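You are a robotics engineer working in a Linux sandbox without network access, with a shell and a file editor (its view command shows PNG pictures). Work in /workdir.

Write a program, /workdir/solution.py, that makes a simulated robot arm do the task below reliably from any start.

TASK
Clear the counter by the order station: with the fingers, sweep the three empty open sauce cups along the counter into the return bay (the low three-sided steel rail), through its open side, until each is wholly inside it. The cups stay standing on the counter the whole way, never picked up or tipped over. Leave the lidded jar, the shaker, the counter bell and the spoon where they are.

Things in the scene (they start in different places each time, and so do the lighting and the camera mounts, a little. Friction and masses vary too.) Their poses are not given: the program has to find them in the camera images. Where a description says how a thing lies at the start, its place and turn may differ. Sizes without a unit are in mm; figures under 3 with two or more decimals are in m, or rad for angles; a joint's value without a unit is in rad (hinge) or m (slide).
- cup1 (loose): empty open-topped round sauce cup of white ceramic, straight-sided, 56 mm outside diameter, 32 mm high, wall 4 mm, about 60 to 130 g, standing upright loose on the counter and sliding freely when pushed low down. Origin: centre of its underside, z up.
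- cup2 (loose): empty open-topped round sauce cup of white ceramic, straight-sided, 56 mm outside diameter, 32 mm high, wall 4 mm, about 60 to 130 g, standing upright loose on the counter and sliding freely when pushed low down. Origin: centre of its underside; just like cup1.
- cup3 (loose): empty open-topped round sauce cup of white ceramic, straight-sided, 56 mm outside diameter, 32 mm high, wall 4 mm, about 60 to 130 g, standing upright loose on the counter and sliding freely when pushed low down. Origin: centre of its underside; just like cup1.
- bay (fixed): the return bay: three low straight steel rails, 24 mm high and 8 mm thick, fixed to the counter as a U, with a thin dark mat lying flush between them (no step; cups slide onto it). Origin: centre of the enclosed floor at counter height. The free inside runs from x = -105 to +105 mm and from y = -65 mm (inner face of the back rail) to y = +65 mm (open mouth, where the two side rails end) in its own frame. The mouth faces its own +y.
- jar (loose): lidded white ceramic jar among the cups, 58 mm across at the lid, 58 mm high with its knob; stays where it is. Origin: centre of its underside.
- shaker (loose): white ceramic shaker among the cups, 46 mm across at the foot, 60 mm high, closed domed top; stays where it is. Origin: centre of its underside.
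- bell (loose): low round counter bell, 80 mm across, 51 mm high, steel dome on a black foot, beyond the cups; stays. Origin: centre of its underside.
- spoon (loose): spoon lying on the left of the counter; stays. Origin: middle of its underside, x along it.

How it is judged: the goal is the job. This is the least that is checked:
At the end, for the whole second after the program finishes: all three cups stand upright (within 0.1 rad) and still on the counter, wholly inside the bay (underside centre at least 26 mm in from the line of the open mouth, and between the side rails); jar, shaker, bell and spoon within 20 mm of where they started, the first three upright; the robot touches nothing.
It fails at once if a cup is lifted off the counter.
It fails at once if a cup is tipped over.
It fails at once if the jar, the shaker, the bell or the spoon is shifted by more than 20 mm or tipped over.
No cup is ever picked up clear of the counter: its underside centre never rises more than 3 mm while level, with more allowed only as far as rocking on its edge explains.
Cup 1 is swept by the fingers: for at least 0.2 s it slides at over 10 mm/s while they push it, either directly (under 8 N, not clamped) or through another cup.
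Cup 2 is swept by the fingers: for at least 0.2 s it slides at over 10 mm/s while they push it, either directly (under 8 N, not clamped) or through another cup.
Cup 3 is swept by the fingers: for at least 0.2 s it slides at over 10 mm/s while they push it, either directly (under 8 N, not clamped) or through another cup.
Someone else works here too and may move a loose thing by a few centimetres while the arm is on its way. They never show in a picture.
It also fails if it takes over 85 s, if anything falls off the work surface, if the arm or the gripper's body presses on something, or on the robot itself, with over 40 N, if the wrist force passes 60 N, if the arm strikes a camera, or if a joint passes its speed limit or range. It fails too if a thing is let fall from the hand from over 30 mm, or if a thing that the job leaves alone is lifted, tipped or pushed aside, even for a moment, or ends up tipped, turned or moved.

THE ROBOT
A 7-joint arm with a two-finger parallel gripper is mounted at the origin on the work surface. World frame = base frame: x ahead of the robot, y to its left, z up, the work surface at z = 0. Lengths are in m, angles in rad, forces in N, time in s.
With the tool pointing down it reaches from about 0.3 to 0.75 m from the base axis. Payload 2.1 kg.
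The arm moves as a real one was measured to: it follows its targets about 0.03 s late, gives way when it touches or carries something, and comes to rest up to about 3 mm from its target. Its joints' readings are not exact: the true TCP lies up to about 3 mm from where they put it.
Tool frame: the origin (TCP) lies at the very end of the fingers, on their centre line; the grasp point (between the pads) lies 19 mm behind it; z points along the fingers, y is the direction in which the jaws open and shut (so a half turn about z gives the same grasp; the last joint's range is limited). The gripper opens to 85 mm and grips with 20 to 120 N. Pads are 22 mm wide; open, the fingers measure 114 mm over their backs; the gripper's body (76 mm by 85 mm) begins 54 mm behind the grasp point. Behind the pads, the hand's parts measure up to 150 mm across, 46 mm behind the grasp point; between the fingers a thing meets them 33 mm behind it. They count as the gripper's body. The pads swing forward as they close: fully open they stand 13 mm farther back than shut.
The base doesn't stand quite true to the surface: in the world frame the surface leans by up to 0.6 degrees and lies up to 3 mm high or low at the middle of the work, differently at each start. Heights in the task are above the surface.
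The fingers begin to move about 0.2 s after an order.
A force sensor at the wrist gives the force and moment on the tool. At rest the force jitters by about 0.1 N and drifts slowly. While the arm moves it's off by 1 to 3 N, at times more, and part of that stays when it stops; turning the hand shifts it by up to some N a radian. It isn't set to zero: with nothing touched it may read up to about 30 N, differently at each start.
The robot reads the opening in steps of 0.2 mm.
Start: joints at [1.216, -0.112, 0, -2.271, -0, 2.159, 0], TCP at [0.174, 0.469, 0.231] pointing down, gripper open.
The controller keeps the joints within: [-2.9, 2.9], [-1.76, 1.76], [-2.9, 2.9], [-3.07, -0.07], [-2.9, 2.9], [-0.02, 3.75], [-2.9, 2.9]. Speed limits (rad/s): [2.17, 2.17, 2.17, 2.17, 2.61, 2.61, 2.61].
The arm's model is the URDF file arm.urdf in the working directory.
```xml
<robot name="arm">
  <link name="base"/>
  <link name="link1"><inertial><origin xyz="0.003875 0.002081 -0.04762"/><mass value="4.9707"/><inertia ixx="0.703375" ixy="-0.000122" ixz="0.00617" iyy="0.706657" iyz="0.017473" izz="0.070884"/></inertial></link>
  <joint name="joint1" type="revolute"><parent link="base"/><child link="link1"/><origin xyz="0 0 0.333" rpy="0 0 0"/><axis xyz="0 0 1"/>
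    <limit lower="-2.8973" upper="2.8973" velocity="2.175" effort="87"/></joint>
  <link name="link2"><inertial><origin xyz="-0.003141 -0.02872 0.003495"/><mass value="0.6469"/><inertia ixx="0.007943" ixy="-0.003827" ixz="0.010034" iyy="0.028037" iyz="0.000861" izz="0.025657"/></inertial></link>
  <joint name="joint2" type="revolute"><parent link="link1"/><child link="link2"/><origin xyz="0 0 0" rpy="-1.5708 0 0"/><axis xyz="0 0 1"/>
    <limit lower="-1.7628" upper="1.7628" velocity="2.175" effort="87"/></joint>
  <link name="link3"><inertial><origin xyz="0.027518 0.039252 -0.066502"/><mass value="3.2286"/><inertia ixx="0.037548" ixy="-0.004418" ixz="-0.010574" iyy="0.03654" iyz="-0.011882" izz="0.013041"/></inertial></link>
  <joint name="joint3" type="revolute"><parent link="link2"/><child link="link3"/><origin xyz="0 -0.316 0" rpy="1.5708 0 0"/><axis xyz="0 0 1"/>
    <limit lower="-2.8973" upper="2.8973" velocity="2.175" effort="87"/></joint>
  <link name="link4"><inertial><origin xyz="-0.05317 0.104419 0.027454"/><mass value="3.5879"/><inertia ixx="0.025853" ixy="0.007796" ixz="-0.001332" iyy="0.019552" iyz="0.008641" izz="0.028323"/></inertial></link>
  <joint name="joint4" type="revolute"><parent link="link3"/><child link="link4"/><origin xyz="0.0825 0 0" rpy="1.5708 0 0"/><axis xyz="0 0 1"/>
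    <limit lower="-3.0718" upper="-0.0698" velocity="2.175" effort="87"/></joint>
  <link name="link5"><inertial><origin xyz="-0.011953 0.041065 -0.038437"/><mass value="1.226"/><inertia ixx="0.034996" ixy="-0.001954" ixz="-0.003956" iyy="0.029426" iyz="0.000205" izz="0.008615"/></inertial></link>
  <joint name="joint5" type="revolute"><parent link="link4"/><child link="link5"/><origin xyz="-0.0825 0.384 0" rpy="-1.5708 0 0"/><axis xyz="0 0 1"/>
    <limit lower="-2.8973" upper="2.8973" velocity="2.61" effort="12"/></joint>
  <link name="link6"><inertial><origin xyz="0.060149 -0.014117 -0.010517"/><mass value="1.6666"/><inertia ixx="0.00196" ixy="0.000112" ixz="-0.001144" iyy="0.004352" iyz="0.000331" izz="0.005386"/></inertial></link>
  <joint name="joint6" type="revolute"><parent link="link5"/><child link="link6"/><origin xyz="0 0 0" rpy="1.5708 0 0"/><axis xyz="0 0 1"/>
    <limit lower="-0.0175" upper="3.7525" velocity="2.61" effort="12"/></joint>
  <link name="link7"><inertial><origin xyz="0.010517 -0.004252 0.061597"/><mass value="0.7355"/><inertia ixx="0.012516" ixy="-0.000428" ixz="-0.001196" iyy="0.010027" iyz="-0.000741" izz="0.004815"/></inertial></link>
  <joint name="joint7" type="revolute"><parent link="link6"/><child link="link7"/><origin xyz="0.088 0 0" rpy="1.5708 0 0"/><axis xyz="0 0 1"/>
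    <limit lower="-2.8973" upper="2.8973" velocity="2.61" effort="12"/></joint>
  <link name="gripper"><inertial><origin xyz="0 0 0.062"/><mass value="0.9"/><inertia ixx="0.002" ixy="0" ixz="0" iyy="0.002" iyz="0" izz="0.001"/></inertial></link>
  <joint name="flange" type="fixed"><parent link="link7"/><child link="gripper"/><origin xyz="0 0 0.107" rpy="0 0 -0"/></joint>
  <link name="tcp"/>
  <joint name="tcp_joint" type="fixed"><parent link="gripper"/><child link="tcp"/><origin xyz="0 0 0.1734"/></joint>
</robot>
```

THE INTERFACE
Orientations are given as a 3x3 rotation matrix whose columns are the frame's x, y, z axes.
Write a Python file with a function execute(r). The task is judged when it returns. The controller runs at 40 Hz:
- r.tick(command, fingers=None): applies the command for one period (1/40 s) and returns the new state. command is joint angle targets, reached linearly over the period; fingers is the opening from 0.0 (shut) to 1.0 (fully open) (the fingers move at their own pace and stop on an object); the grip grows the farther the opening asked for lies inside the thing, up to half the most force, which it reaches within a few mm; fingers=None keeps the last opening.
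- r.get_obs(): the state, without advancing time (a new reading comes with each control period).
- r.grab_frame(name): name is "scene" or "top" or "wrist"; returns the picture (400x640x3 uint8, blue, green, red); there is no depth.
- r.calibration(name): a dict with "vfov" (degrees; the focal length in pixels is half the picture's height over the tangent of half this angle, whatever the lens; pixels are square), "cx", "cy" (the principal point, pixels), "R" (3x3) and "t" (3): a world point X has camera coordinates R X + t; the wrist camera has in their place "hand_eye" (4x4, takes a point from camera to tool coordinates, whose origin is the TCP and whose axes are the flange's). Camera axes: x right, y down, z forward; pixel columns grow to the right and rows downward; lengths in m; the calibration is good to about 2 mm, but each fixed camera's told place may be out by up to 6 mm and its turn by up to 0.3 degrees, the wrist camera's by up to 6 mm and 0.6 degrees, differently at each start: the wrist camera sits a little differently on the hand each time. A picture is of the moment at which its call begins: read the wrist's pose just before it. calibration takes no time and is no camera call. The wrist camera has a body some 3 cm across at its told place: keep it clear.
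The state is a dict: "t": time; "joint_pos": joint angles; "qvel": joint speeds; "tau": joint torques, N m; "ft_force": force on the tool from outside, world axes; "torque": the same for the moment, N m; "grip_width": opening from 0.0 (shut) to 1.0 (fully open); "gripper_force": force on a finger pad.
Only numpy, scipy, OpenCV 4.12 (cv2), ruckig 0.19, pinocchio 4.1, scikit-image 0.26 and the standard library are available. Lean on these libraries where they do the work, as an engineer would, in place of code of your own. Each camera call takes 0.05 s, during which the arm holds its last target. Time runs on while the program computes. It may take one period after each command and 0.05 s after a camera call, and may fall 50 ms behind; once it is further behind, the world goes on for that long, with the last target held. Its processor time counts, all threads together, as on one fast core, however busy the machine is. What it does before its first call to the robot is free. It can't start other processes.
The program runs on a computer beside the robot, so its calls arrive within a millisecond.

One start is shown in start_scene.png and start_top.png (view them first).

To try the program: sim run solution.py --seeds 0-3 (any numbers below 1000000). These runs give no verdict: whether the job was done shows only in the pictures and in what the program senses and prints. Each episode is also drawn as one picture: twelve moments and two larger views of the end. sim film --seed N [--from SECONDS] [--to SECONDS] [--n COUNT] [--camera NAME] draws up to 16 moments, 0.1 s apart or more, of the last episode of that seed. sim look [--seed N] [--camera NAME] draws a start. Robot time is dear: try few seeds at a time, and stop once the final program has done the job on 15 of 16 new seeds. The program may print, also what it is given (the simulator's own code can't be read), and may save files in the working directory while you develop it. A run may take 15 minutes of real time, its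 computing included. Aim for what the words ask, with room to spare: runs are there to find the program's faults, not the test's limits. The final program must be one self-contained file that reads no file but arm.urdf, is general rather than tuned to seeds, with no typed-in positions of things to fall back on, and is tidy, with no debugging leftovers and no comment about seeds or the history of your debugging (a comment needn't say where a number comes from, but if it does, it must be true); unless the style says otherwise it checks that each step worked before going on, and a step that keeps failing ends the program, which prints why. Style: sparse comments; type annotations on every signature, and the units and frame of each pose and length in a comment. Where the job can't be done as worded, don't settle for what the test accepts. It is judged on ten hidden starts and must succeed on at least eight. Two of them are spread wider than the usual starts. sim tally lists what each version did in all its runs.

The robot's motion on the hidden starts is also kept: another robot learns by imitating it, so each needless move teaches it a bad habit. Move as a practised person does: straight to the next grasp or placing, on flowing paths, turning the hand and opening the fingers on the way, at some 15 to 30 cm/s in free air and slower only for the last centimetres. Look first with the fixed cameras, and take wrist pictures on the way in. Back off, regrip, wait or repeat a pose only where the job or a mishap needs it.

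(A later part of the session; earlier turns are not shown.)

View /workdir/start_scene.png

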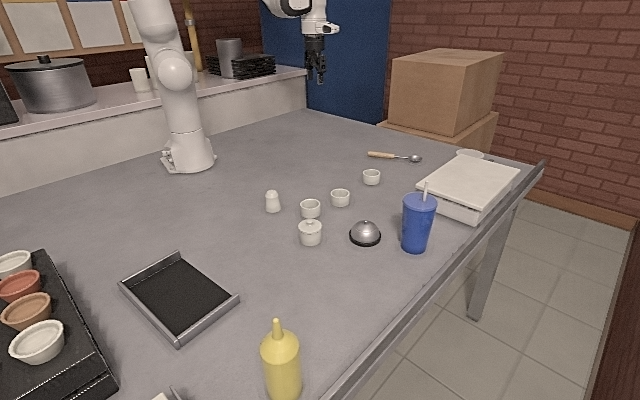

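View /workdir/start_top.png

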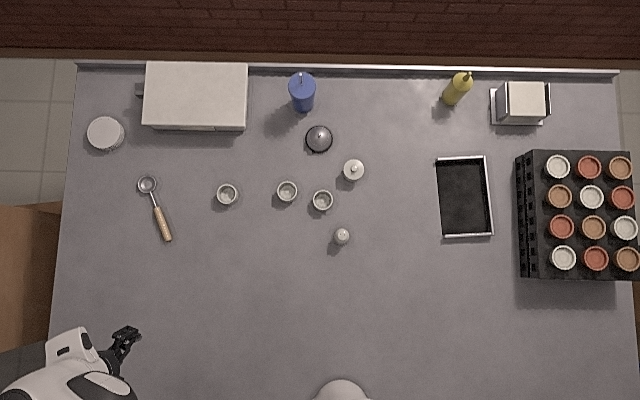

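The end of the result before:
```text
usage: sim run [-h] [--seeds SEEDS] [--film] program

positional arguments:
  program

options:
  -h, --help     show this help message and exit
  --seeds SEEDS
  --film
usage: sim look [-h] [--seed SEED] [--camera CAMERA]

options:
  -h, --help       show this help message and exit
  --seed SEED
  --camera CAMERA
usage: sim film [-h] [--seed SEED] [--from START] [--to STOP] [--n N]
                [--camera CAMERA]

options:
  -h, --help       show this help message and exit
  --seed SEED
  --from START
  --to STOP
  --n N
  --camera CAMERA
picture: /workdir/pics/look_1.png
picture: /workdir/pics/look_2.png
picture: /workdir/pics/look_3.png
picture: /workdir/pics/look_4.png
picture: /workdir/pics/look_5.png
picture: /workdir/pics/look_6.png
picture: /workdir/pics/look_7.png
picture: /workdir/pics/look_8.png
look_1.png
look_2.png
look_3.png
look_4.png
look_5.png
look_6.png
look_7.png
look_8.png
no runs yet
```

```bash
cd /workdir; python3 -c "
import cv2,numpy as np
ims=[cv2.imread(f'pics/look_{s}.png') for s in range(1,9)]
print(ims[0].shape)
cv2.imwrite('m.png',np.vstack([np.hstack(ims[i:i+2]) for i in range(0,8,2)]))"
```

View /workdir/m.png

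```text
(400, 640, 3)
```

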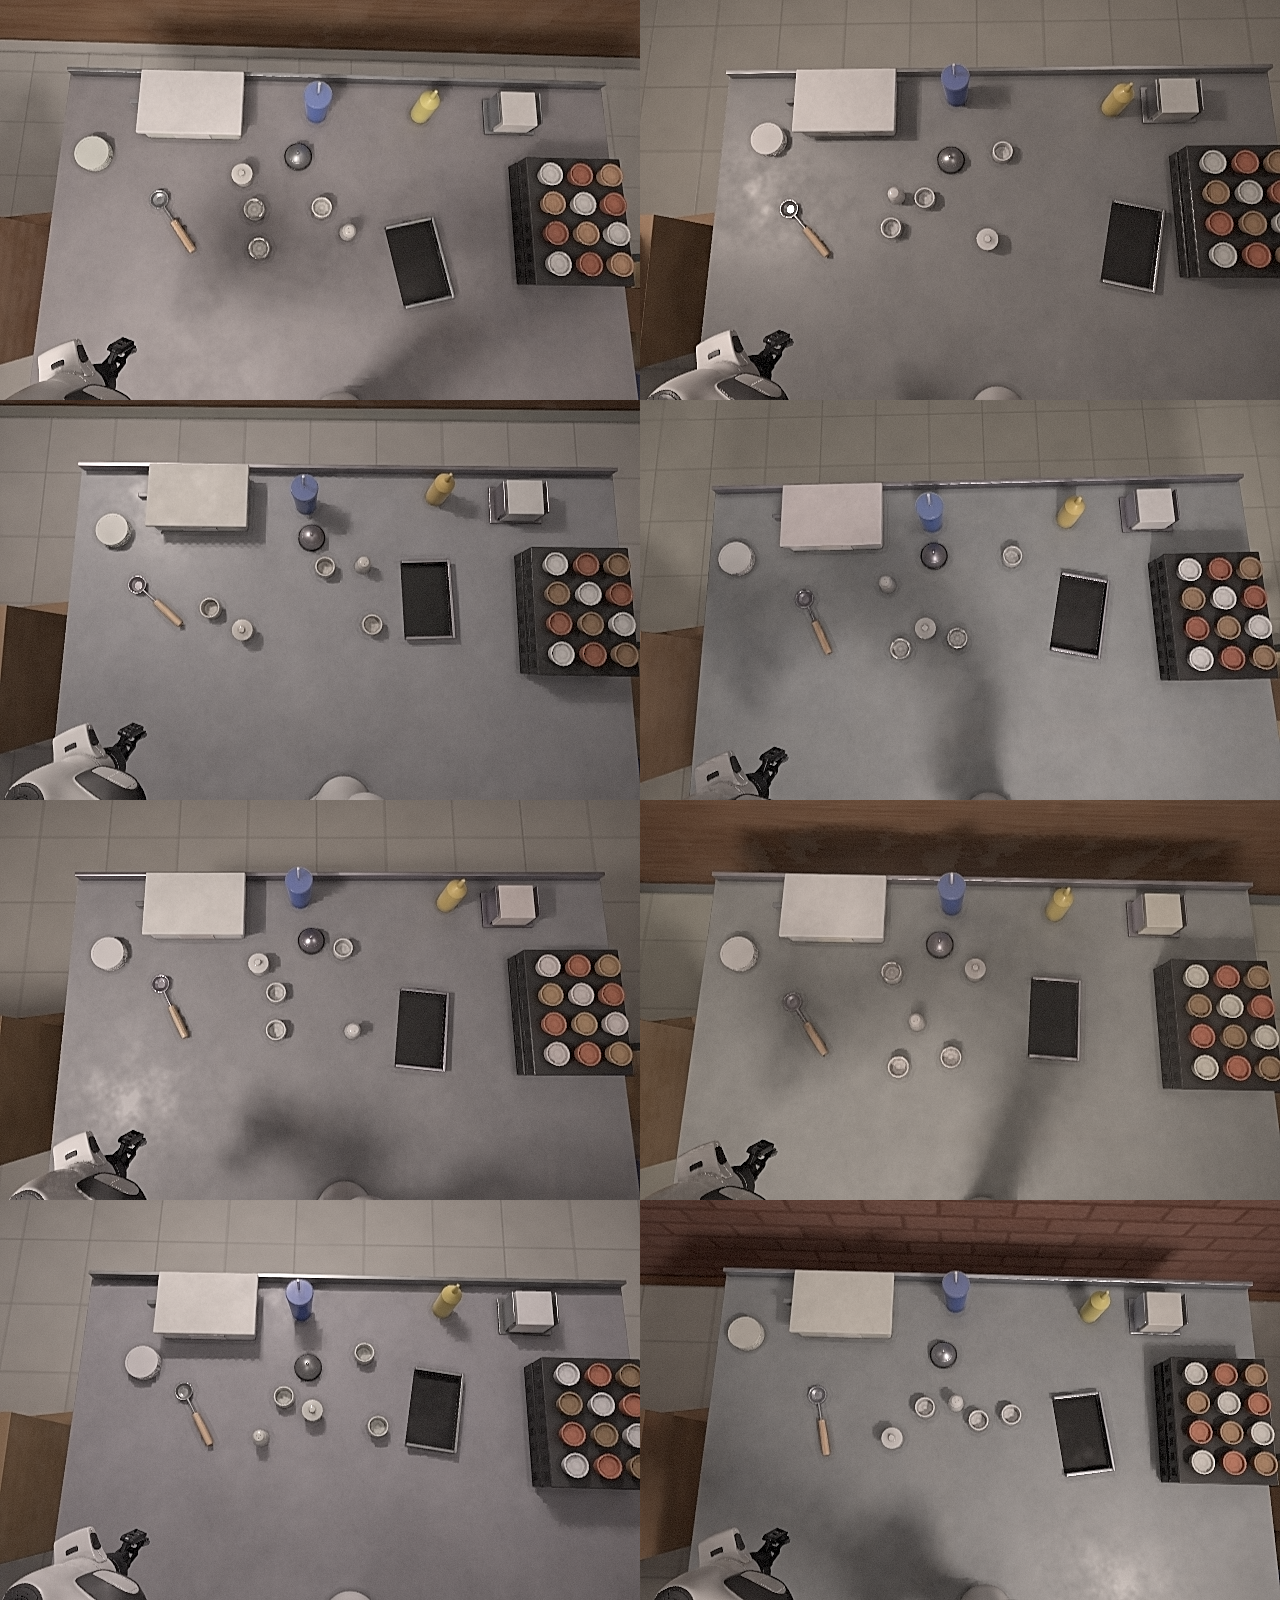

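```bash
cd /workdir; mkdir -p data dev; cat > dev/cap.py <<'E'
import numpy as np, pickle, os
def execute(r):
    d={'obs':r.get_obs()}
    for n in ('top','scene','wrist'):
        d[n]=r.grab_frame(n); d[n+'_cal']=r.calibration(n)
    k=len([f for f in os.listdir('data') if f.startswith('s')])
    pickle.dump(d,open(f'data/s{k}.pkl','wb'))
    if k<2:
        np.set_printoptions(precision=4,suppress=True)
        print(d['obs'])
        for n in ('top','scene','wrist'): print(n,d[n+'_cal'])
E
time sim run dev/cap.py --seeds 0-1; ls data pics
```

```text
seed 0: ran (1.45 s)
  peaks (forces smoothed over 0.04 s; joint_speed as a share of its limit): {'wrist_N': 0.04, 'joint_speed': 0.0}
  printed:
    {'t': 0.0, 'joint_pos': array([ 1.216 , -0.1126,  0.    , -2.2731, -0.    ,  2.1587,  0.    ]), 'qvel': array([-0.0023, -0.0013, -0.0019, -0.0009,  0.001 ,  0.0034,  0.0004]), 'tau': array([ -0.0588, -26.5251,  -0.1728,  23.2971,   0.581 ,   2.7731,
            -0.0693]), 'ft_force': array([  5.6552,  11.0591, -18.536 ]), 'torque': array([ 0.2708, -0.3382, -0.1219]), 'gripper_force': 0.0, 'grip_width': 1.0001170960187353}
    top {'vfov': 51.40648470344674, 'cx': 315.4796368662253, 'cy': 198.19396200678972, 'R': array([[ 0.0109, -0.9999, -0.0049],
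           [-0.9839, -0.0099, -0.1783],
           [ 0.1782,  0.0067, -0.984 ]]), 't': array([0.078 , 0.5679, 1.0915])}
    scene {'vfov': 62.008297602485634, 'cx': 321.70554289305386, 'cy': 201.48140979442303, 'R': array([[ 0.7122,  0.7019,  0.0088],
           [ 0.3539, -0.3482, -0.868 ],
           [-0.6062,  0.6213, -0.4964]]), 't': array([-0.4564, -0.1425,  1.2455])}
    wrist {'vfov': 49.399165803313274, 'cx': 322.41301550329825, 'cy': 201.72936216429403, 'hand_eye': array([[ 0.0001,  0.9539,  0.3002, -0.0762],
           [-1.    ,  0.    ,  0.0003, -0.0036],
           [ 0.0003, -0.3002,  0.9539, -0.1421],
           [ 0.    ,  0.    ,  0.    ,  1.    ]])}
seed 1: ran (1.45 s)
  peaks (forces smoothed over 0.04 s; joint_speed as a share of its limit): {'wrist_N': 0.04, 'joint_speed': 0.0}
  printed:
    {'t': 0.0, 'joint_pos': array([ 1.216 , -0.1126,  0.    , -2.2731, -0.    ,  2.1587, -0.    ]), 'qvel': array([-0.0019,  0.0002,  0.0024,  0.0017,  0.0012,  0.0017,  0.001 ]), 'tau': array([ -0.2125, -26.3053,  -0.3373,  23.3763,   0.5877,   2.7928,
            -0.0687]), 'ft_force': array([  1.6993, -10.4077,  -4.7761]), 'torque': array([-0.1121,  0.0273, -0.1231]), 'gripper_force': 0.0, 'grip_width': 1.0001170960187353}
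    top {'vfov': 51.40648470344674, 'cx': 315.4796368662253, 'cy': 198.19396200678972, 'R': array([[ 0.0143, -0.9995,  0.0274],
           [-0.9843, -0.0189, -0.1752],
           [ 0.1757, -0.0244, -0.9841]]), 't': array([0.0671, 0.5709, 1.0752])}
    scene {'vfov': 62.008297602485634, 'cx': 321.70554289305386, 'cy': 201.48140979442303, 'R': array([[ 0.7313,  0.6817, -0.0229],
           [ 0.3444, -0.398 , -0.8503],
           [-0.5888,  0.6139, -0.5258]]), 't': array([-0.48  , -0.1548,  1.2134])}
    wrist {'vfov': 49.399165803313274, 'cx': 322.41301550329825, 'cy': 201.72936216429403, 'hand_eye': array([[ 0.0001,  0.9539,  0.3002, -0.0762],
           [-1.    ,  0.    ,  0.0003, -0.0036],
           [ 0.0003, -0.3002,  0.9539, -0.1421],
           [ 0.    ,  0.    ,  0.    ,  1.    ]])}
2 run
data:
s0.pkl
s1.pkl

pics:
look_1.png
look_2.png
look_3.png
look_4.png
look_5.png
look_6.png
look_7.png
look_8.png

real	0m7.430s
user	0m0.060s
sys	0m0.020s
```

```bash
cd /workdir; python3 -c "
import cv2,numpy as np,pickle
d=pickle.load(open('data/s0.pkl','rb'))
a=cv2.resize(d['top'][130:270,200:520],None,fx=4,fy=4,interpolation=cv2.INTER_CUBIC)
b=cv2.resize(d['scene'][150:350,100:420],None,fx=4,fy=4,interpolation=cv2.INTER_CUBIC)
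e=pickle.load(open('data/s1.pkl','rb'))
cv2.imwrite('m.png',np.vstack([a,b,np.hstack([d['wrist'],e['wrist']])]))"
```

View /workdir/m.png

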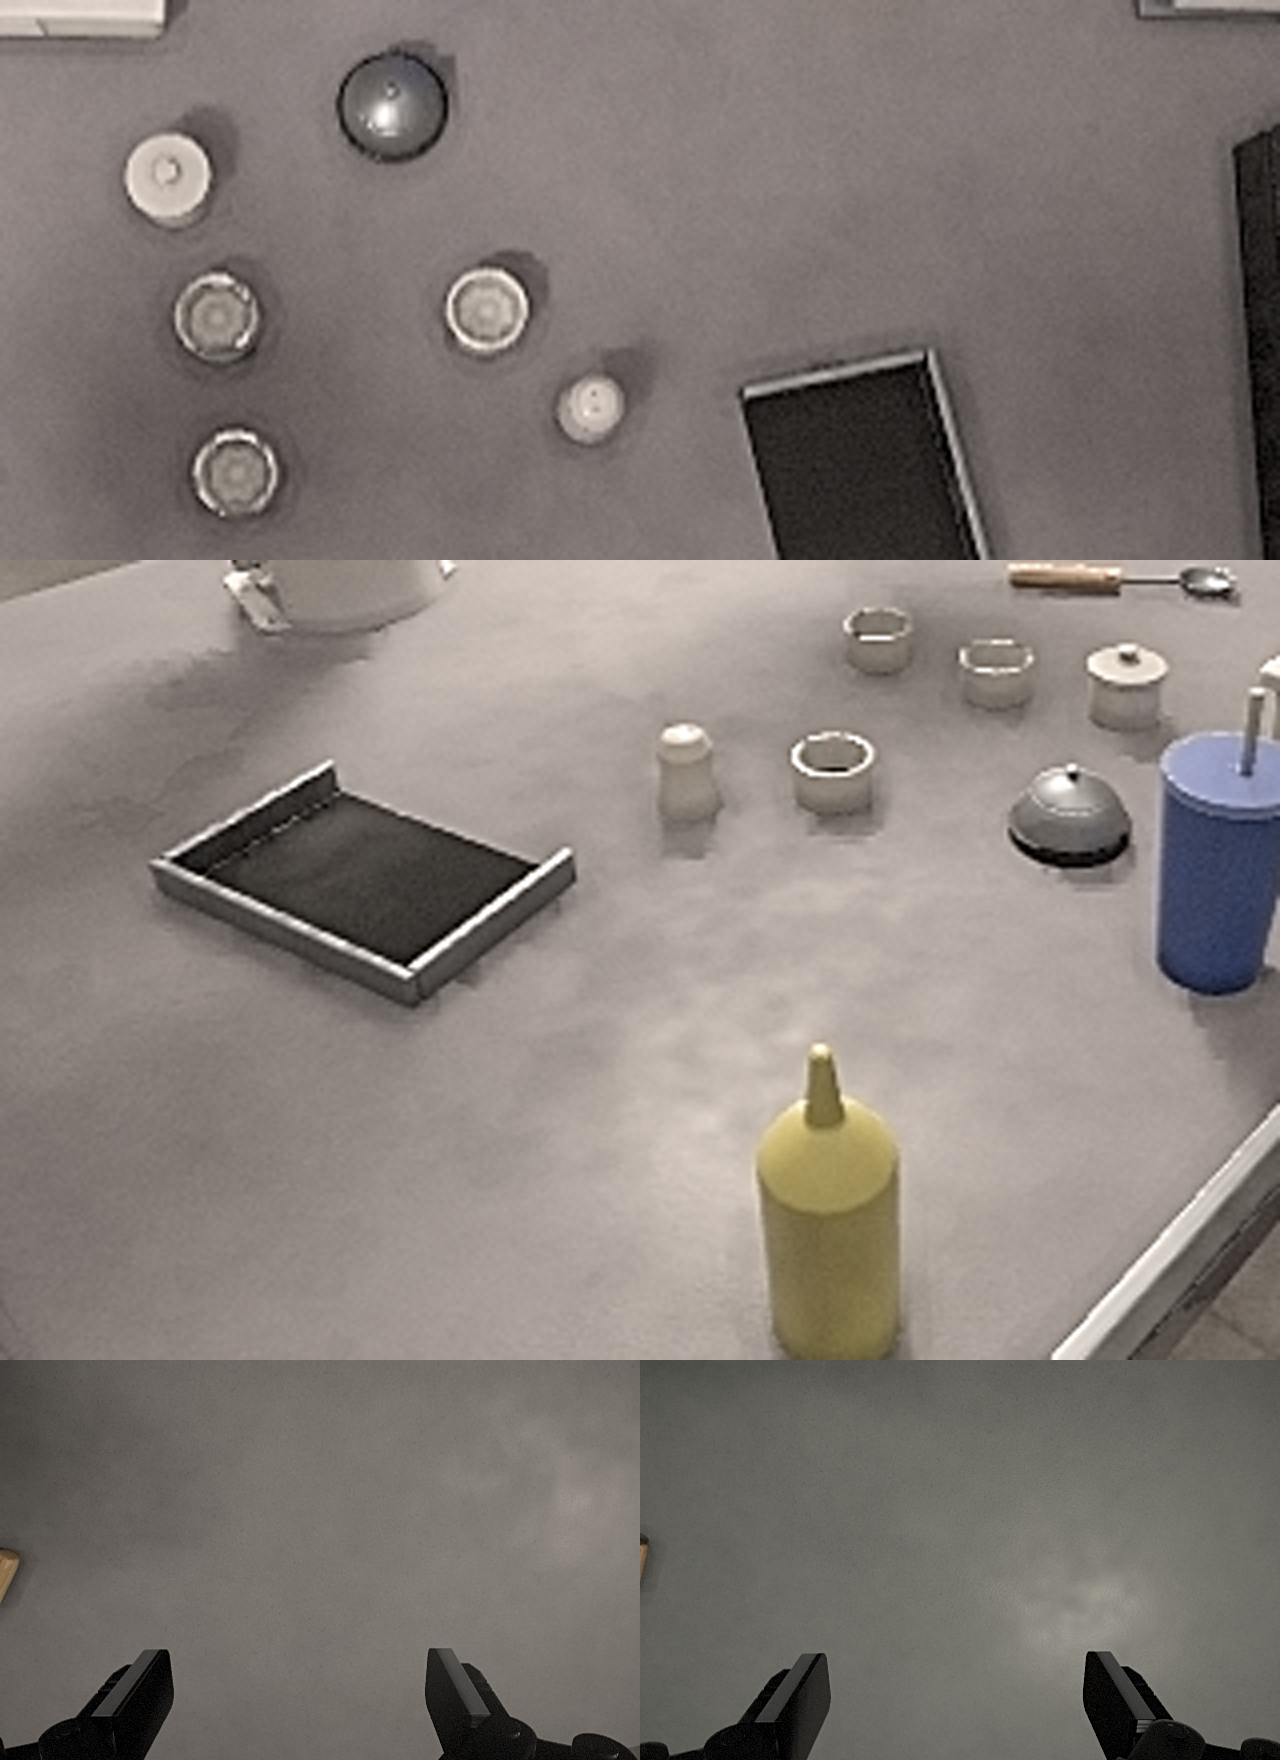

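```bash
cd /workdir; sim run dev/cap.py --seeds 2-11 | tail -1; time (for s in $(seq 100 219); do sim look --seed $s --camera top >/dev/null; done); mkdir -p looks; mv pics/look_* looks/; ls looks | wc -l
```

```text
10 run
128

real	8m25.379s
user	0m7.199s
sys	0m2.513s
```

```bash
cd /workdir; cat > dev/rect.py <<'E'
import cv2,numpy as np,pickle
def rect(img,c,z,x0=0.15,x1=0.95,y0=-0.8,y1=0.8,s=0.00125):
    f=200/np.tan(np.radians(c['vfov'])/2)
    X,Y=np.meshgrid(np.arange(x1,x0,-s),np.arange(y1,y0,-s),indexing='ij')
    P=np.stack([X,Y,X*0+z],-1)@c['R'].T+c['t']
    return cv2.remap(img,(f*P[...,0]/P[...,2]+c['cx']).astype('f'),(f*P[...,1]/P[...,2]+c['cy']).astype('f'),cv2.INTER_CUBIC)
d=pickle.load(open('data/s0.pkl','rb'))
a=rect(d['top'],d['top_cal'],0);b=rect(d['scene'],d['scene_cal'],0)
for im in(a,b):
    for k in range(0,1280,80): cv2.line(im,(k,0),(k,639),(0,255,0),1) if k%160==0 else 0
    for k in range(40,640,80): cv2.line(im,(0,k),(1279,k),(0,255,0),1)
cv2.imwrite('m.png',np.vstack([a,b]))
for k in range(12):
    d=pickle.load(open(f'data/s{k}.pkl','rb'))
    print([np.round(-d[n]['R'].T@d[n]['t'],3) for n in('top_cal','scene_cal')],d['top_cal']['vfov'],d['wrist_cal']['hand_eye'][:3,3])
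cv2.imwrite('m2.png',np.vstack([np.hstack([cv2.resize(pickle.load(open(f'data/s{k+j}.pkl','rb'))['wrist'][270:400,90:550],None,fx=1,fy=1) for j in range(3)]) for k in range(0,12,3)]))
E
python3 dev/rect.py
```

View /workdir/m.png

View /workdir/m2.png

```text
[array([0.372, 0.104, 1.156]), array([ 1.119, -0.479,  0.495])] 51.40648470344674 [-0.07619869 -0.00359021 -0.14208464]
[array([0.363, 0.076, 1.176]), array([ 1.131, -0.503,  0.499])] 51.40648470344674 [-0.07619818 -0.00359349 -0.14208156]
[array([0.367, 0.072, 1.185]), array([ 1.143, -0.483,  0.49 ])] 51.40648470344674 [-0.07619295 -0.00359248 -0.14208817]
[array([0.377, 0.068, 1.185]), array([ 1.115, -0.476,  0.496])] 51.40648470344674 [-0.07619726 -0.00359279 -0.14208328]
[array([0.358, 0.067, 1.155]), array([ 1.102, -0.477,  0.49 ])] 51.40648470344674 [-0.0761933  -0.00359022 -0.14209031]
[array([0.386, 0.076, 1.183]), array([ 1.146, -0.483,  0.489])] 51.40648470344674 [-0.07620042 -0.00358868 -0.14208453]
[array([0.366, 0.085, 1.157]), array([ 1.136, -0.473,  0.502])] 51.40648470344674 [-0.07619876 -0.0035909  -0.14208381]
[array([0.342, 0.073, 1.164]), array([ 1.103, -0.498,  0.474])] 51.40648470344674 [-0.07620241 -0.00358626 -0.14208515]
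[array([0.367, 0.098, 1.19 ]), array([ 1.132, -0.461,  0.492])] 51.40648470344674 [-0.07619399 -0.00359022 -0.14208957]
[array([0.385, 0.082, 1.172]), array([ 1.105, -0.478,  0.5  ])] 51.40648470344674 [-0.07619281 -0.00358931 -0.14209184]
[array([0.367, 0.071, 1.179]), array([ 1.144, -0.489,  0.472])] 51.40648470344674 [-0.0761971  -0.00359188 -0.14208446]
[array([0.369, 0.088, 1.186]), array([ 1.11 , -0.484,  0.509])] 51.40648470344674 [-0.07619652 -0.0035862  -0.14209139]
```

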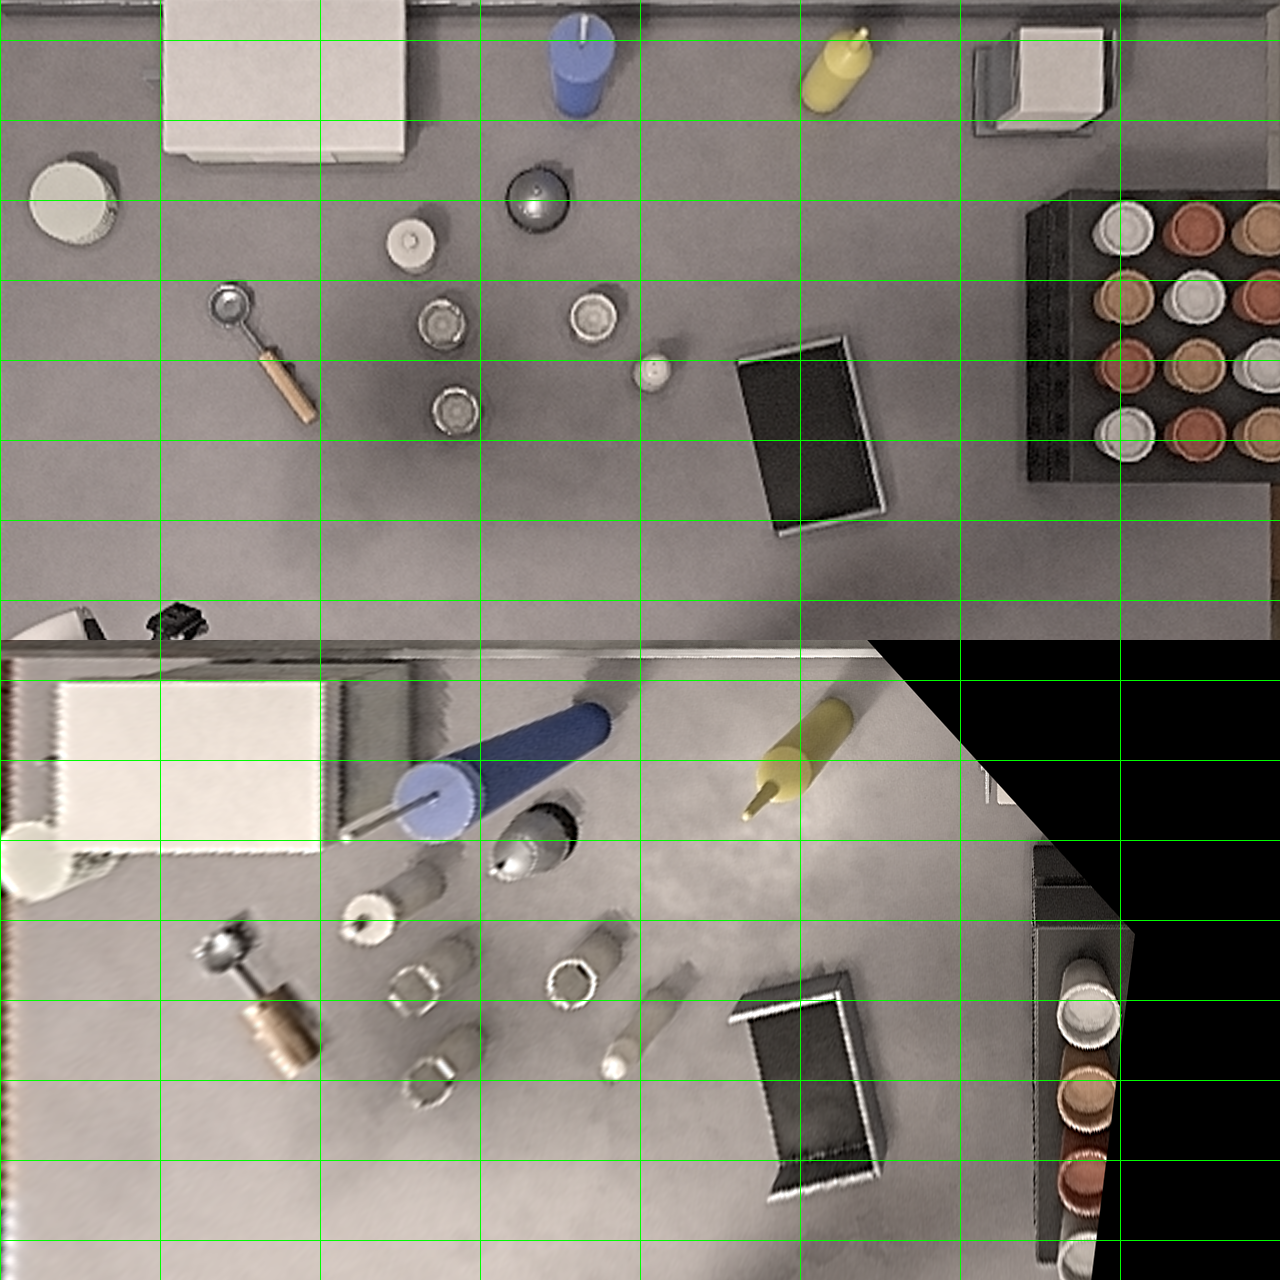

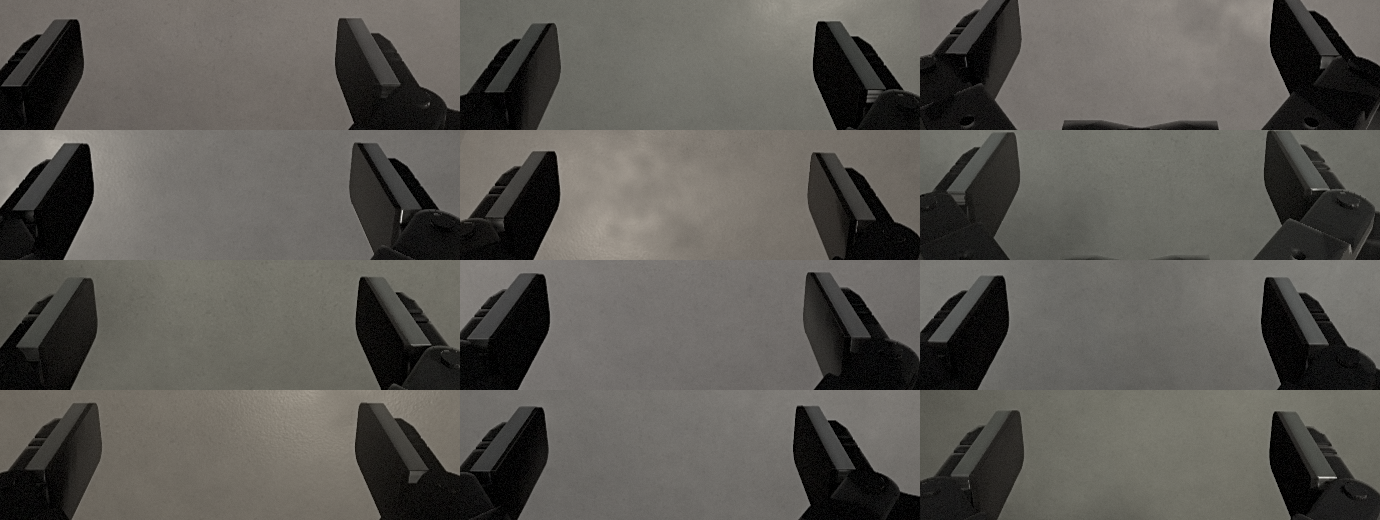

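```bash
cd /workdir; cat > dev/dist.py <<'E'
import cv2,numpy as np,pickle
from scipy.ndimage import map_coordinates, gaussian_filter
from scipy.optimize import least_squares
def proj(c,P):
    f=200/np.tan(np.radians(c['vfov'])/2);p=P@c['R'].T+c['t'];return f*p[...,:2]/p[...,2:]+[c['cx'],c['cy']]
ims=[]
for k in range(12):
    d=pickle.load(open(f'data/s{k}.pkl','rb'));c=d['top_cal']
    g=cv2.cvtColor(d['top'],cv2.COLOR_BGR2GRAY).astype(float)
    X,Y=np.meshgrid(np.arange(0.99,0.90,-0.001),np.arange(.85,-.85,-.0015),indexing='ij')
    uv=proj(c,np.stack([X,Y,X*0],-1))
    ims.append(map_coordinates(g,[uv[...,1],uv[...,0]],order=3))
cv2.imwrite('m.png',np.vstack(ims))
d=pickle.load(open('data/s3.pkl','rb'));e=pickle.load(open('data/s5.pkl','rb'))
up=lambda a:cv2.resize(cv2.convertScaleAbs(a,alpha=1.6),None,fx=5,fy=5,interpolation=cv2.INTER_CUBIC)
cv2.imwrite('m2.png',np.vstack([np.hstack([up(x['wrist'][260:370,100:220]),up(x['wrist'][260:370,410:530])]) for x in (d,e)]))
E
python3 dev/dist.py
```

View /workdir/m.png

View /workdir/m2.png

```text
[ WARN:0@1.806] global loadsave.cpp:1063 imwrite_ Unsupported depth image for selected encoder is fallbacked to CV_8U.
```

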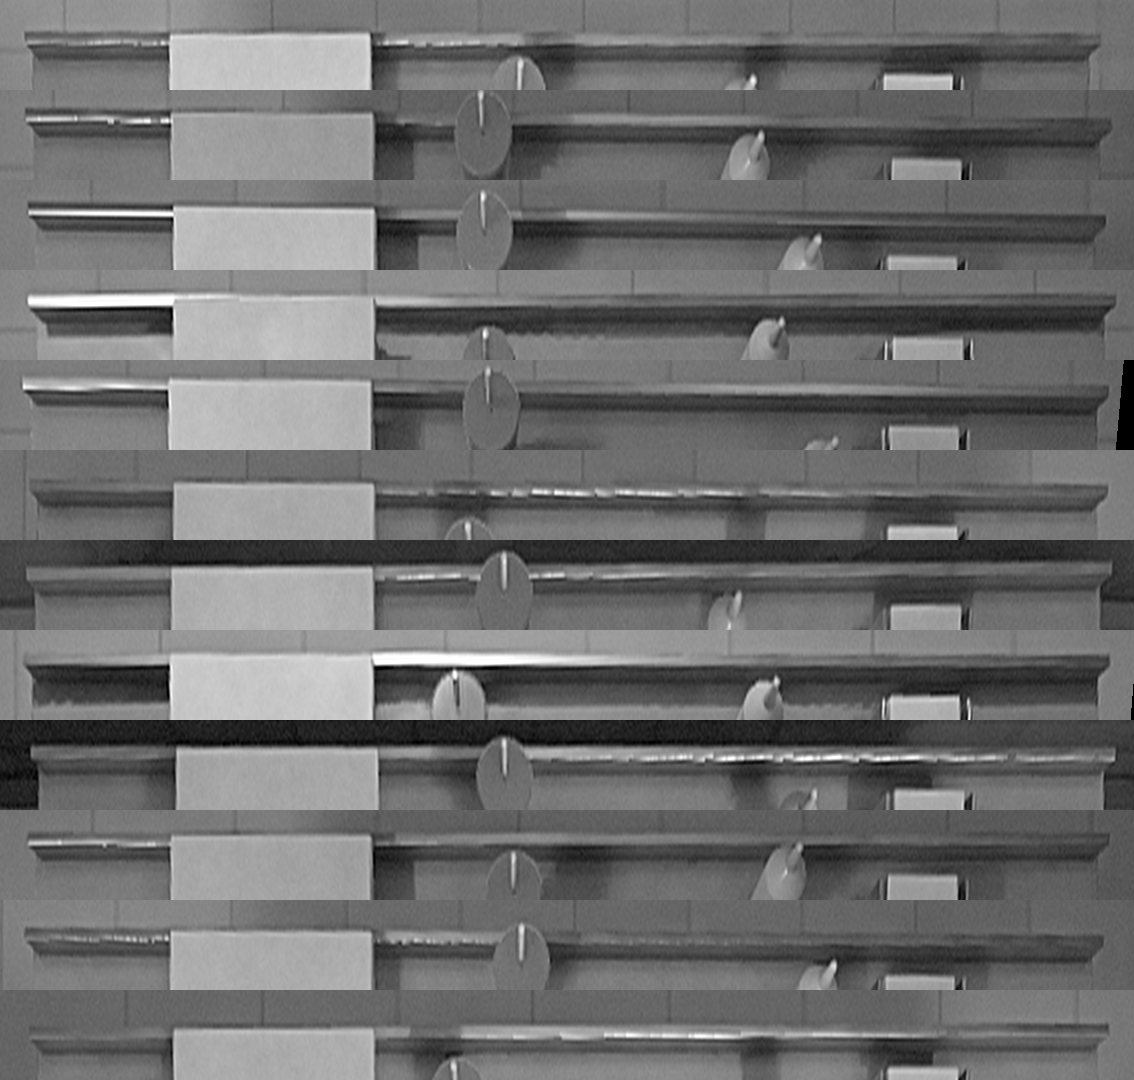

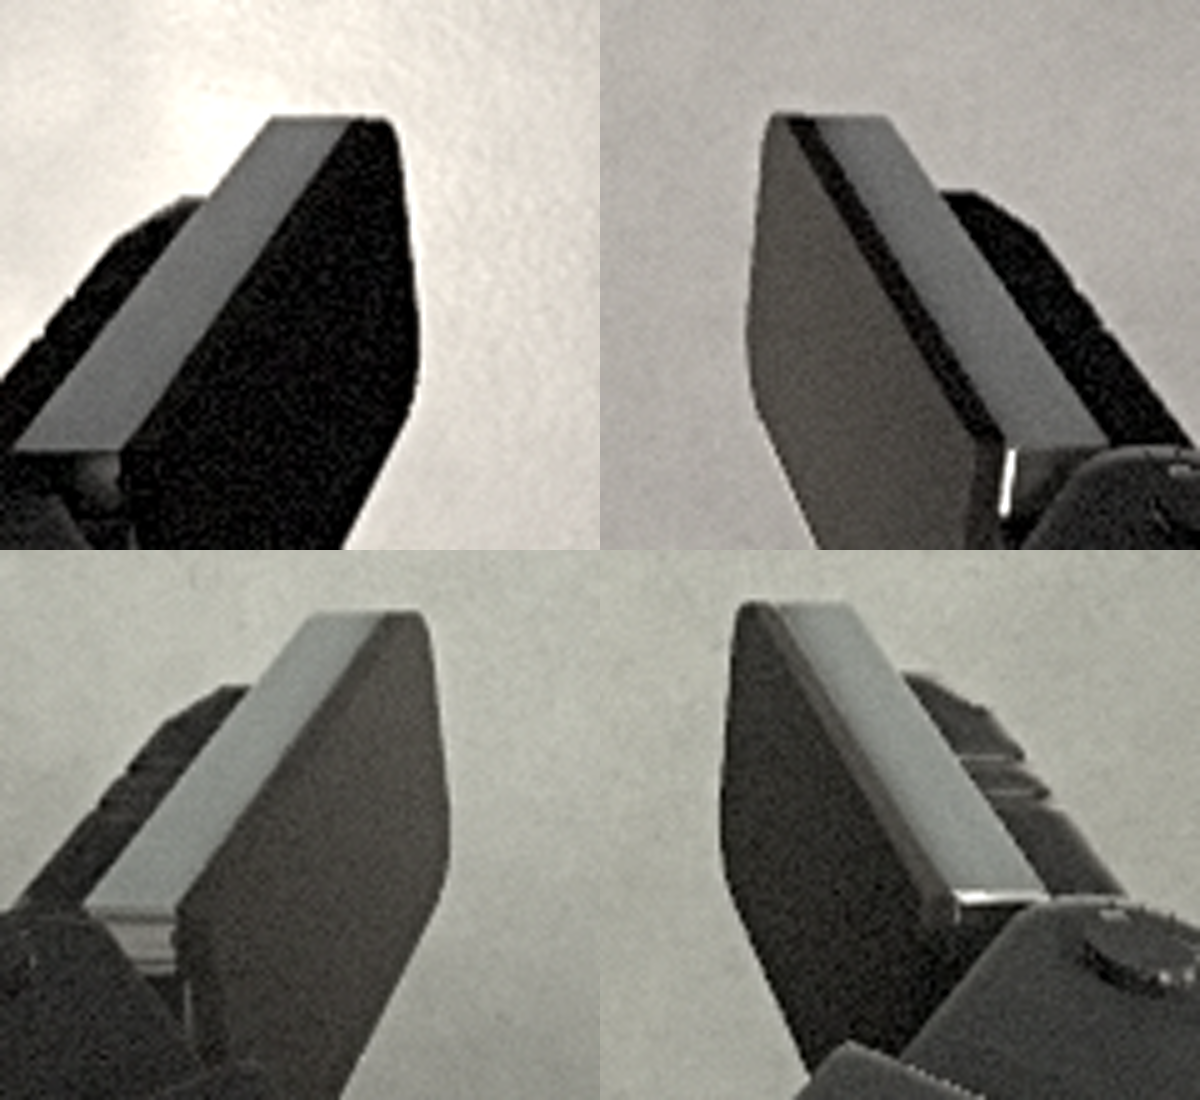

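```bash
cd /workdir; cat > dev/det0.py <<'E'
import cv2,numpy as np,pickle,glob,time
from scipy.ndimage import maximum_filter
D=[pickle.load(open(f'data/s{k}.pkl','rb')) for k in range(12)]
from scipy.spatial.transform import Rotation as Ro
Rm=Ro.from_matrix([d['top_cal']['R'] for d in D]).mean().as_matrix()
C=np.mean([-d['top_cal']['R'].T@d['top_cal']['t'] for d in D],0)
nom=dict(D[0]['top_cal'],R=Rm,t=-Rm@C)
sets=[(f's{k}',d['top'],d['top_cal']) for k,d in enumerate(D)]+[(f'l{s}',cv2.imread(f'looks/look_{s}.png'),nom) for s in range(100,220)]
def rect(img,c,z,x0=0.25,x1=0.8,y0=-0.35,y1=0.5,s=0.00125):
    f=200/np.tan(np.radians(c['vfov'])/2)
    X,Y=np.meshgrid(np.arange(x1,x0,-s),np.arange(y1,y0,-s),indexing='ij')
    P=np.stack([X,Y,X*0+z],-1)@c['R'].T+c['t']
    return cv2.remap(img,(f*P[...,0]/P[...,2]+c['cx']).astype('f'),(f*P[...,1]/P[...,2]+c['cy']).astype('f'),cv2.INTER_CUBIC)
if __name__=='__main__':
    ims=[cv2.resize(rect(i,c,0.032),None,fx=.55,fy=.55,interpolation=cv2.INTER_AREA) for n,i,c in sets[12:12+35]]
    cv2.imwrite('m.png',np.vstack([np.hstack(ims[i:i+5]) for i in range(0,35,5)]))
E
python3 dev/det0.py
```

View /workdir/m.png

```text
[ WARN:0@1.177] global loadsave.cpp:275 findDecoder imread_('looks/look_129.png'): can't open/read file: check file path/integrity
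[ WARN:0@1.177] global loadsave.cpp:275 findDecoder imread_('looks/look_130.png'): can't open/read file: check file path/integrity
[ WARN:0@1.177] global loadsave.cpp:275 findDecoder imread_('looks/look_131.png'): can't open/read file: check file path/integrity
[ WARN:0@1.177] global loadsave.cpp:275 findDecoder imread_('looks/look_132.png'): can't open/read file: check file path/integrity
[ WARN:0@1.177] global loadsave.cpp:275 findDecoder imread_('looks/look_133.png'): can't open/read file: check file path/integrity
[ WARN:0@1.178] global loadsave.cpp:275 findDecoder imread_('looks/look_134.png'): can't open/read file: check file path/integrity
[ WARN:0@1.178] global loadsave.cpp:275 findDecoder imread_('looks/look_135.png'): can't open/read file: check file path/integrity
[ WARN:0@1.178] global loadsave.cpp:275 findDecoder imread_('looks/look_136.png'): can't open/read file: check file path/integrity
[ WARN:0@1.178] global loadsave.cpp:275 findDecoder imread_('looks/look_137.png'): can't open/read file: check file path/integrity
[ WARN:0@1.178] global loadsave.cpp:275 findDecoder imread_('looks/look_138.png'): can't open/read file: check file path/integrity
[ WARN:0@1.178] global loadsave.cpp:275 findDecoder imread_('looks/look_139.png'): can't open/read file: check file path/integrity
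[ WARN:0@1.178] global loadsave.cpp:275 findDecoder imread_('looks/look_140.png'): can't open/read file: check file path/integrity
[ WARN:0@1.178] global loadsave.cpp:275 findDecoder imread_('looks/look_141.png'): can't open/read file: check file path/integrity
[ WARN:0@1.178] global loadsave.cpp:275 findDecoder imread_('looks/look_142.png'): can't open/read file: check file path/integrity
[ WARN:0@1.178] global loadsave.cpp:275 findDecoder imread_('looks/look_143.png'): can't open/read file: check file path/integrity
[ WARN:0@1.178] global loadsave.cpp:275 findDecoder imread_('looks/look_144.png'): can't open/read file: check file path/integrity
[ WARN:0@1.178] global loadsave.cpp:275 findDecoder imread_('looks/look_145.png'): can't open/read file: check file path/integrity
[ WARN:0@1.178] global loadsave.cpp:275 findDecoder imread_('looks/look_146.png'): can't open/read file: check file path/integrity
[ WARN:0@1.178] global loadsave.cpp:275 findDecoder imread_('looks/look_147.png'): can't open/read file: check file path/integrity
[ WARN:0@1.178] global loadsave.cpp:275 findDecoder imread_('looks/look_148.png'): can't open/read file: check file path/integrity
[ WARN:0@1.178] global loadsave.cpp:275 findDecoder imread_('looks/look_149.png'): can't open/read file: check file path/integrity
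[ WARN:0@1.178] global loadsave.cpp:275 findDecoder imread_('looks/look_150.png'): can't open/read file: check file path/integrity
[ WARN:0@1.178] global loadsave.cpp:275 findDecoder imread_('looks/look_151.png'): can't open/read file: check file path/integrity
[ WARN:0@1.178] global loadsave.cpp:275 findDecoder imread_('looks/look_152.png'): can't open/read file: check file path/integrity
[ WARN:0@1.178] global loadsave.cpp:275 findDecoder imread_('looks/look_153.png'): can't open/read file: check file path/integrity
[ WARN:0@1.178] global loadsave.cpp:275 findDecoder imread_('looks/look_154.png'): can't open/read file: check file path/integrity
[ WARN:0@1.178] global loadsave.cpp:275 findDecoder imread_('looks/look_155.png'): can't open/read file: check file path/integrity
[ WARN:0@1.178] global loadsave.cpp:275 findDecoder imread_('looks/look_156.png'): can't open/read file: check file path/integrity
[ WARN:0@1.178] global loadsave.cpp:275 findDecoder imread_('looks/look_157.png'): can't open/read file: check file path/integrity
[ WARN:0@1.178] global loadsave.cpp:275 findDecoder imread_('looks/look_158.png'): can't open/read file: check file path/integrity
[ WARN:0@1.178] global loadsave.cpp:275 findDecoder imread_('looks/look_159.png'): can't open/read file: check file path/integrity
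[ WARN:0@1.178] global loadsave.cpp:275 findDecoder imread_('looks/look_160.png'): can't open/read file: check file path/integrity
[ WARN:0@1.178] global loadsave.cpp:275 findDecoder imread_('looks/look_161.png'): can't open/read file: check file path/integrity
[ WARN:0@1.178] global loadsave.cpp:275 findDecoder imread_('looks/look_162.png'): can't open/read file: check file path/integrity
[ WARN:0@1.178] global loadsave.cpp:275 findDecoder imread_('looks/look_163.png'): can't open/read file: check file path/integrity
[ WARN:0@1.178] global loadsave.cpp:275 findDecoder imread_('looks/look_164.png'): can't open/read file: check file path/integrity
[ WARN:0@1.178] global loadsave.cpp:275 findDecoder imread_('looks/look_165.png'): can't open/read file: check file path/integrity
[ WARN:0@1.178] global loadsave.cpp:275 findDecoder imread_('looks/look_166.png'): can't open/read file: check file path/integrity
[ WARN:0@1.178] global loadsave.cpp:275 findDecoder imread_('looks/look_167.png'): can't open/read file: check file path/integrity
[ WARN:0@1.178] global loadsave.cpp:275 findDecoder imread_('looks/look_168.png'): can't open/read file: check file path/integrity
[ WARN:0@1.178] global loadsave.cpp:275 findDecoder imread_('looks/look_169.png'): can't open/read file: check file path/integrity
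[ WARN:0@1.178] global loadsave.cpp:275 findDecoder imread_('looks/look_170.png'): can't open/read file: check file path/integrity
[ WARN:0@1.178] global loadsave.cpp:275 findDecoder imread_('looks/look_171.png'): can't open/read file: check file path/integrity
[ WARN:0@1.178] global loadsave.cpp:275 findDecoder imread_('looks/look_172.png'): can't open/read file: check file path/integrity
[ WARN:0@1.178] global loadsave.cpp:275 findDecoder imread_('looks/look_173.png'): can't open/read file: check file path/integrity
[ WARN:0@1.179] global loadsave.cpp:275 findDecoder imread_('looks/look_174.png'): can't open/read file: check file path/integrity
[ WARN:0@1.179] global loadsave.cpp:275 findDecoder imread_('looks/look_175.png'): can't open/read file: check file path/integrity
[ WARN:0@1.179] global loadsave.cpp:275 findDecoder imread_('looks/look_176.png'): can't open/read file: check file path/integrity
[ WARN:0@1.179] global loadsave.cpp:275 findDecoder imread_('looks/look_177.png'): can't open/read file: check file path/integrity
[ WARN:0@1.179] global loadsave.cpp:275 findDecoder imread_('looks/look_178.png'): can't open/read file: check file path/integrity
[ WARN:0@1.179] global loadsave.cpp:275 findDecoder imread_('looks/look_179.png'): can't open/read file: check file path/integrity
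[ WARN:0@1.179] global loadsave.cpp:275 findDecoder imread_('looks/look_180.png'): can't open/read file: check file path/integrity
[ WARN:0@1.179] global loadsave.cpp:275 findDecoder imread_('looks/look_181.png'): can't open/read file: check file path/integrity
[ WARN:0@1.179] global loadsave.cpp:275 findDecoder imread_('looks/look_182.png'): can't open/read file: check file path/integrity
[ WARN:0@1.179] global loadsave.cpp:275 findDecoder imread_('looks/look_183.png'): can't open/read file: check file path/integrity
[ WARN:0@1.179] global loadsave.cpp:275 findDecoder imread_('looks/look_184.png'): can't open/read file: check file path/integrity
[ WARN:0@1.179] global loadsave.cpp:275 findDecoder imread_('looks/look_185.png'): can't open/read file: check file path/integrity
[ WARN:0@1.179] global loadsave.cpp:275 findDecoder imread_('looks/look_186.png'): can't open/read file: check file path/integrity
[ WARN:0@1.179] global loadsave.cpp:275 findDecoder imread_('looks/look_187.png'): can't open/read file: check file path/integrity
[ WARN:0@1.179] global loadsave.cpp:275 findDecoder imread_('looks/look_188.png'): can't open/read file: check file path/integrity
[ WARN:0@1.179] global loadsave.cpp:275 findDecoder imread_('looks/look_189.png'): can't open/read file: check file path/integrity
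[ WARN:0@1.179] global loadsave.cpp:275 findDecoder imread_('looks/look_190.png'): can't open/read file: check file path/integrity
[ WARN:0@1.179] global loadsave.cpp:275 findDecoder imread_('looks/look_191.png'): can't open/read file: check file path/integrity
[ WARN:0@1.179] global loadsave.cpp:275 findDecoder imread_('looks/look_192.png'): can't open/read file: check file path/integrity
[ WARN:0@1.179] global loadsave.cpp:275 findDecoder imread_('looks/look_193.png'): can't open/read file: check file path/integrity
[ WARN:0@1.179] global loadsave.cpp:275 findDecoder imread_('looks/look_194.png'): can't open/read file: check file path/integrity
[ WARN:0@1.179] global loadsave.cpp:275 findDecoder imread_('looks/look_195.png'): can't open/read file: check file path/integrity
[ WARN:0@1.179] global loadsave.cpp:275 findDecoder imread_('looks/look_196.png'): can't open/read file: check file path/integrity
[ WARN:0@1.179] global loadsave.cpp:275 findDecoder imread_('looks/look_197.png'): can't open/read file: check file path/integrity
[ WARN:0@1.179] global loadsave.cpp:275 findDecoder imread_('looks/look_198.png'): can't open/read file: check file path/integrity
[ WARN:0@1.179] global loadsave.cpp:275 findDecoder imread_('looks/look_199.png'): can't open/read file: check file path/integrity
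[ WARN:0@1.179] global loadsave.cpp:275 findDecoder imread_('looks/look_200.png'): can't open/read file: check file path/integrity
[ WARN:0@1.179] global loadsave.cpp:275 findDecoder imread_('looks/look_201.png'): can't open/read file: check file path/integrity
[ WARN:0@1.179] global loadsave.cpp:275 findDecoder imread_('looks/look_202.png'): can't open/read file: check file path/integrity
[ WARN:0@1.179] global loadsave.cpp:275 findDecoder imread_('looks/look_203.png'): can't open/read file: check file path/integrity
[ WARN:0@1.179] global loadsave.cpp:275 findDecoder imread_('looks/look_204.png'): can't open/read file: check file path/integrity
[ WARN:0@1.179] global loadsave.cpp:275 findDecoder imread_('looks/look_205.png'): can't open/read file: check file path/integrity
[ WARN:0@1.179] global loadsave.cpp:275 findDecoder imread_('looks/look_206.png'): can't open/read file: check file path/integrity
[ WARN:0@1.179] global loadsave.cpp:275 findDecoder imread_('looks/look_207.png'): can't open/read file: check file path/integrity
[ WARN:0@1.179] global loadsave.cpp:275 findDecoder imread_('looks/look_208.png'): can't open/read file: check file path/integrity
[ WARN:0@1.179] global loadsave.cpp:275 findDecoder imread_('looks/look_209.png'): can't open/read file: check file path/integrity
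[ WARN:0@1.179] global loadsave.cpp:275 findDecoder imread_('looks/look_210.png'): can't open/read file: check file path/integrity
[ WARN:0@1.179] global loadsave.cpp:275 findDecoder imread_('looks/look_211.png'): can't open/read file: check file path/integrity
[ WARN:0@1.179] global loadsave.cpp:275 findDecoder imread_('looks/look_212.png'): can't open/read file: check file path/integrity
[ WARN:0@1.179] global loadsave.cpp:275 findDecoder imread_('looks/look_213.png'): can't open/read file: check file path/integrity
[ WARN:0@1.179] global loadsave.cpp:275 findDecoder imread_('looks/look_214.png'): can't open/read file: check file path/integrity
[ WARN:0@1.179] global loadsave.cpp:275 findDecoder imread_('looks/look_215.png'): can't open/read file: check file path/integrity
[ WARN:0@1.179] global loadsave.cpp:275 findDecoder imread_('looks/look_216.png'): can't open/read file: check file path/integrity
[ WARN:0@1.179] global loadsave.cpp:275 findDecoder imread_('looks/look_217.png'): can't open/read file: check file path/integrity
[ WARN:0@1.180] global loadsave.cpp:275 findDecoder imread_('looks/look_218.png'): can't open/read file: check file path/integrity
[ WARN:0@1.180] global loadsave.cpp:275 findDecoder imread_('looks/look_219.png'): can't open/read file: check file path/integrity
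Traceback (most recent call last):
  File "/workdir/dev/det0.py", line 16, in <module>
    cv2.imwrite('m.png',np.vstack([np.hstack(ims[i:i+5]) for i in range(0,35,5)]))
                                   ~~~~~~~~~^^^^^^^^^^^^
ValueError: all the input arrays must have same number of dimensions, but the array at index 0 has 3 dimension(s) and the array at index 4 has 2 dimension(s)
```

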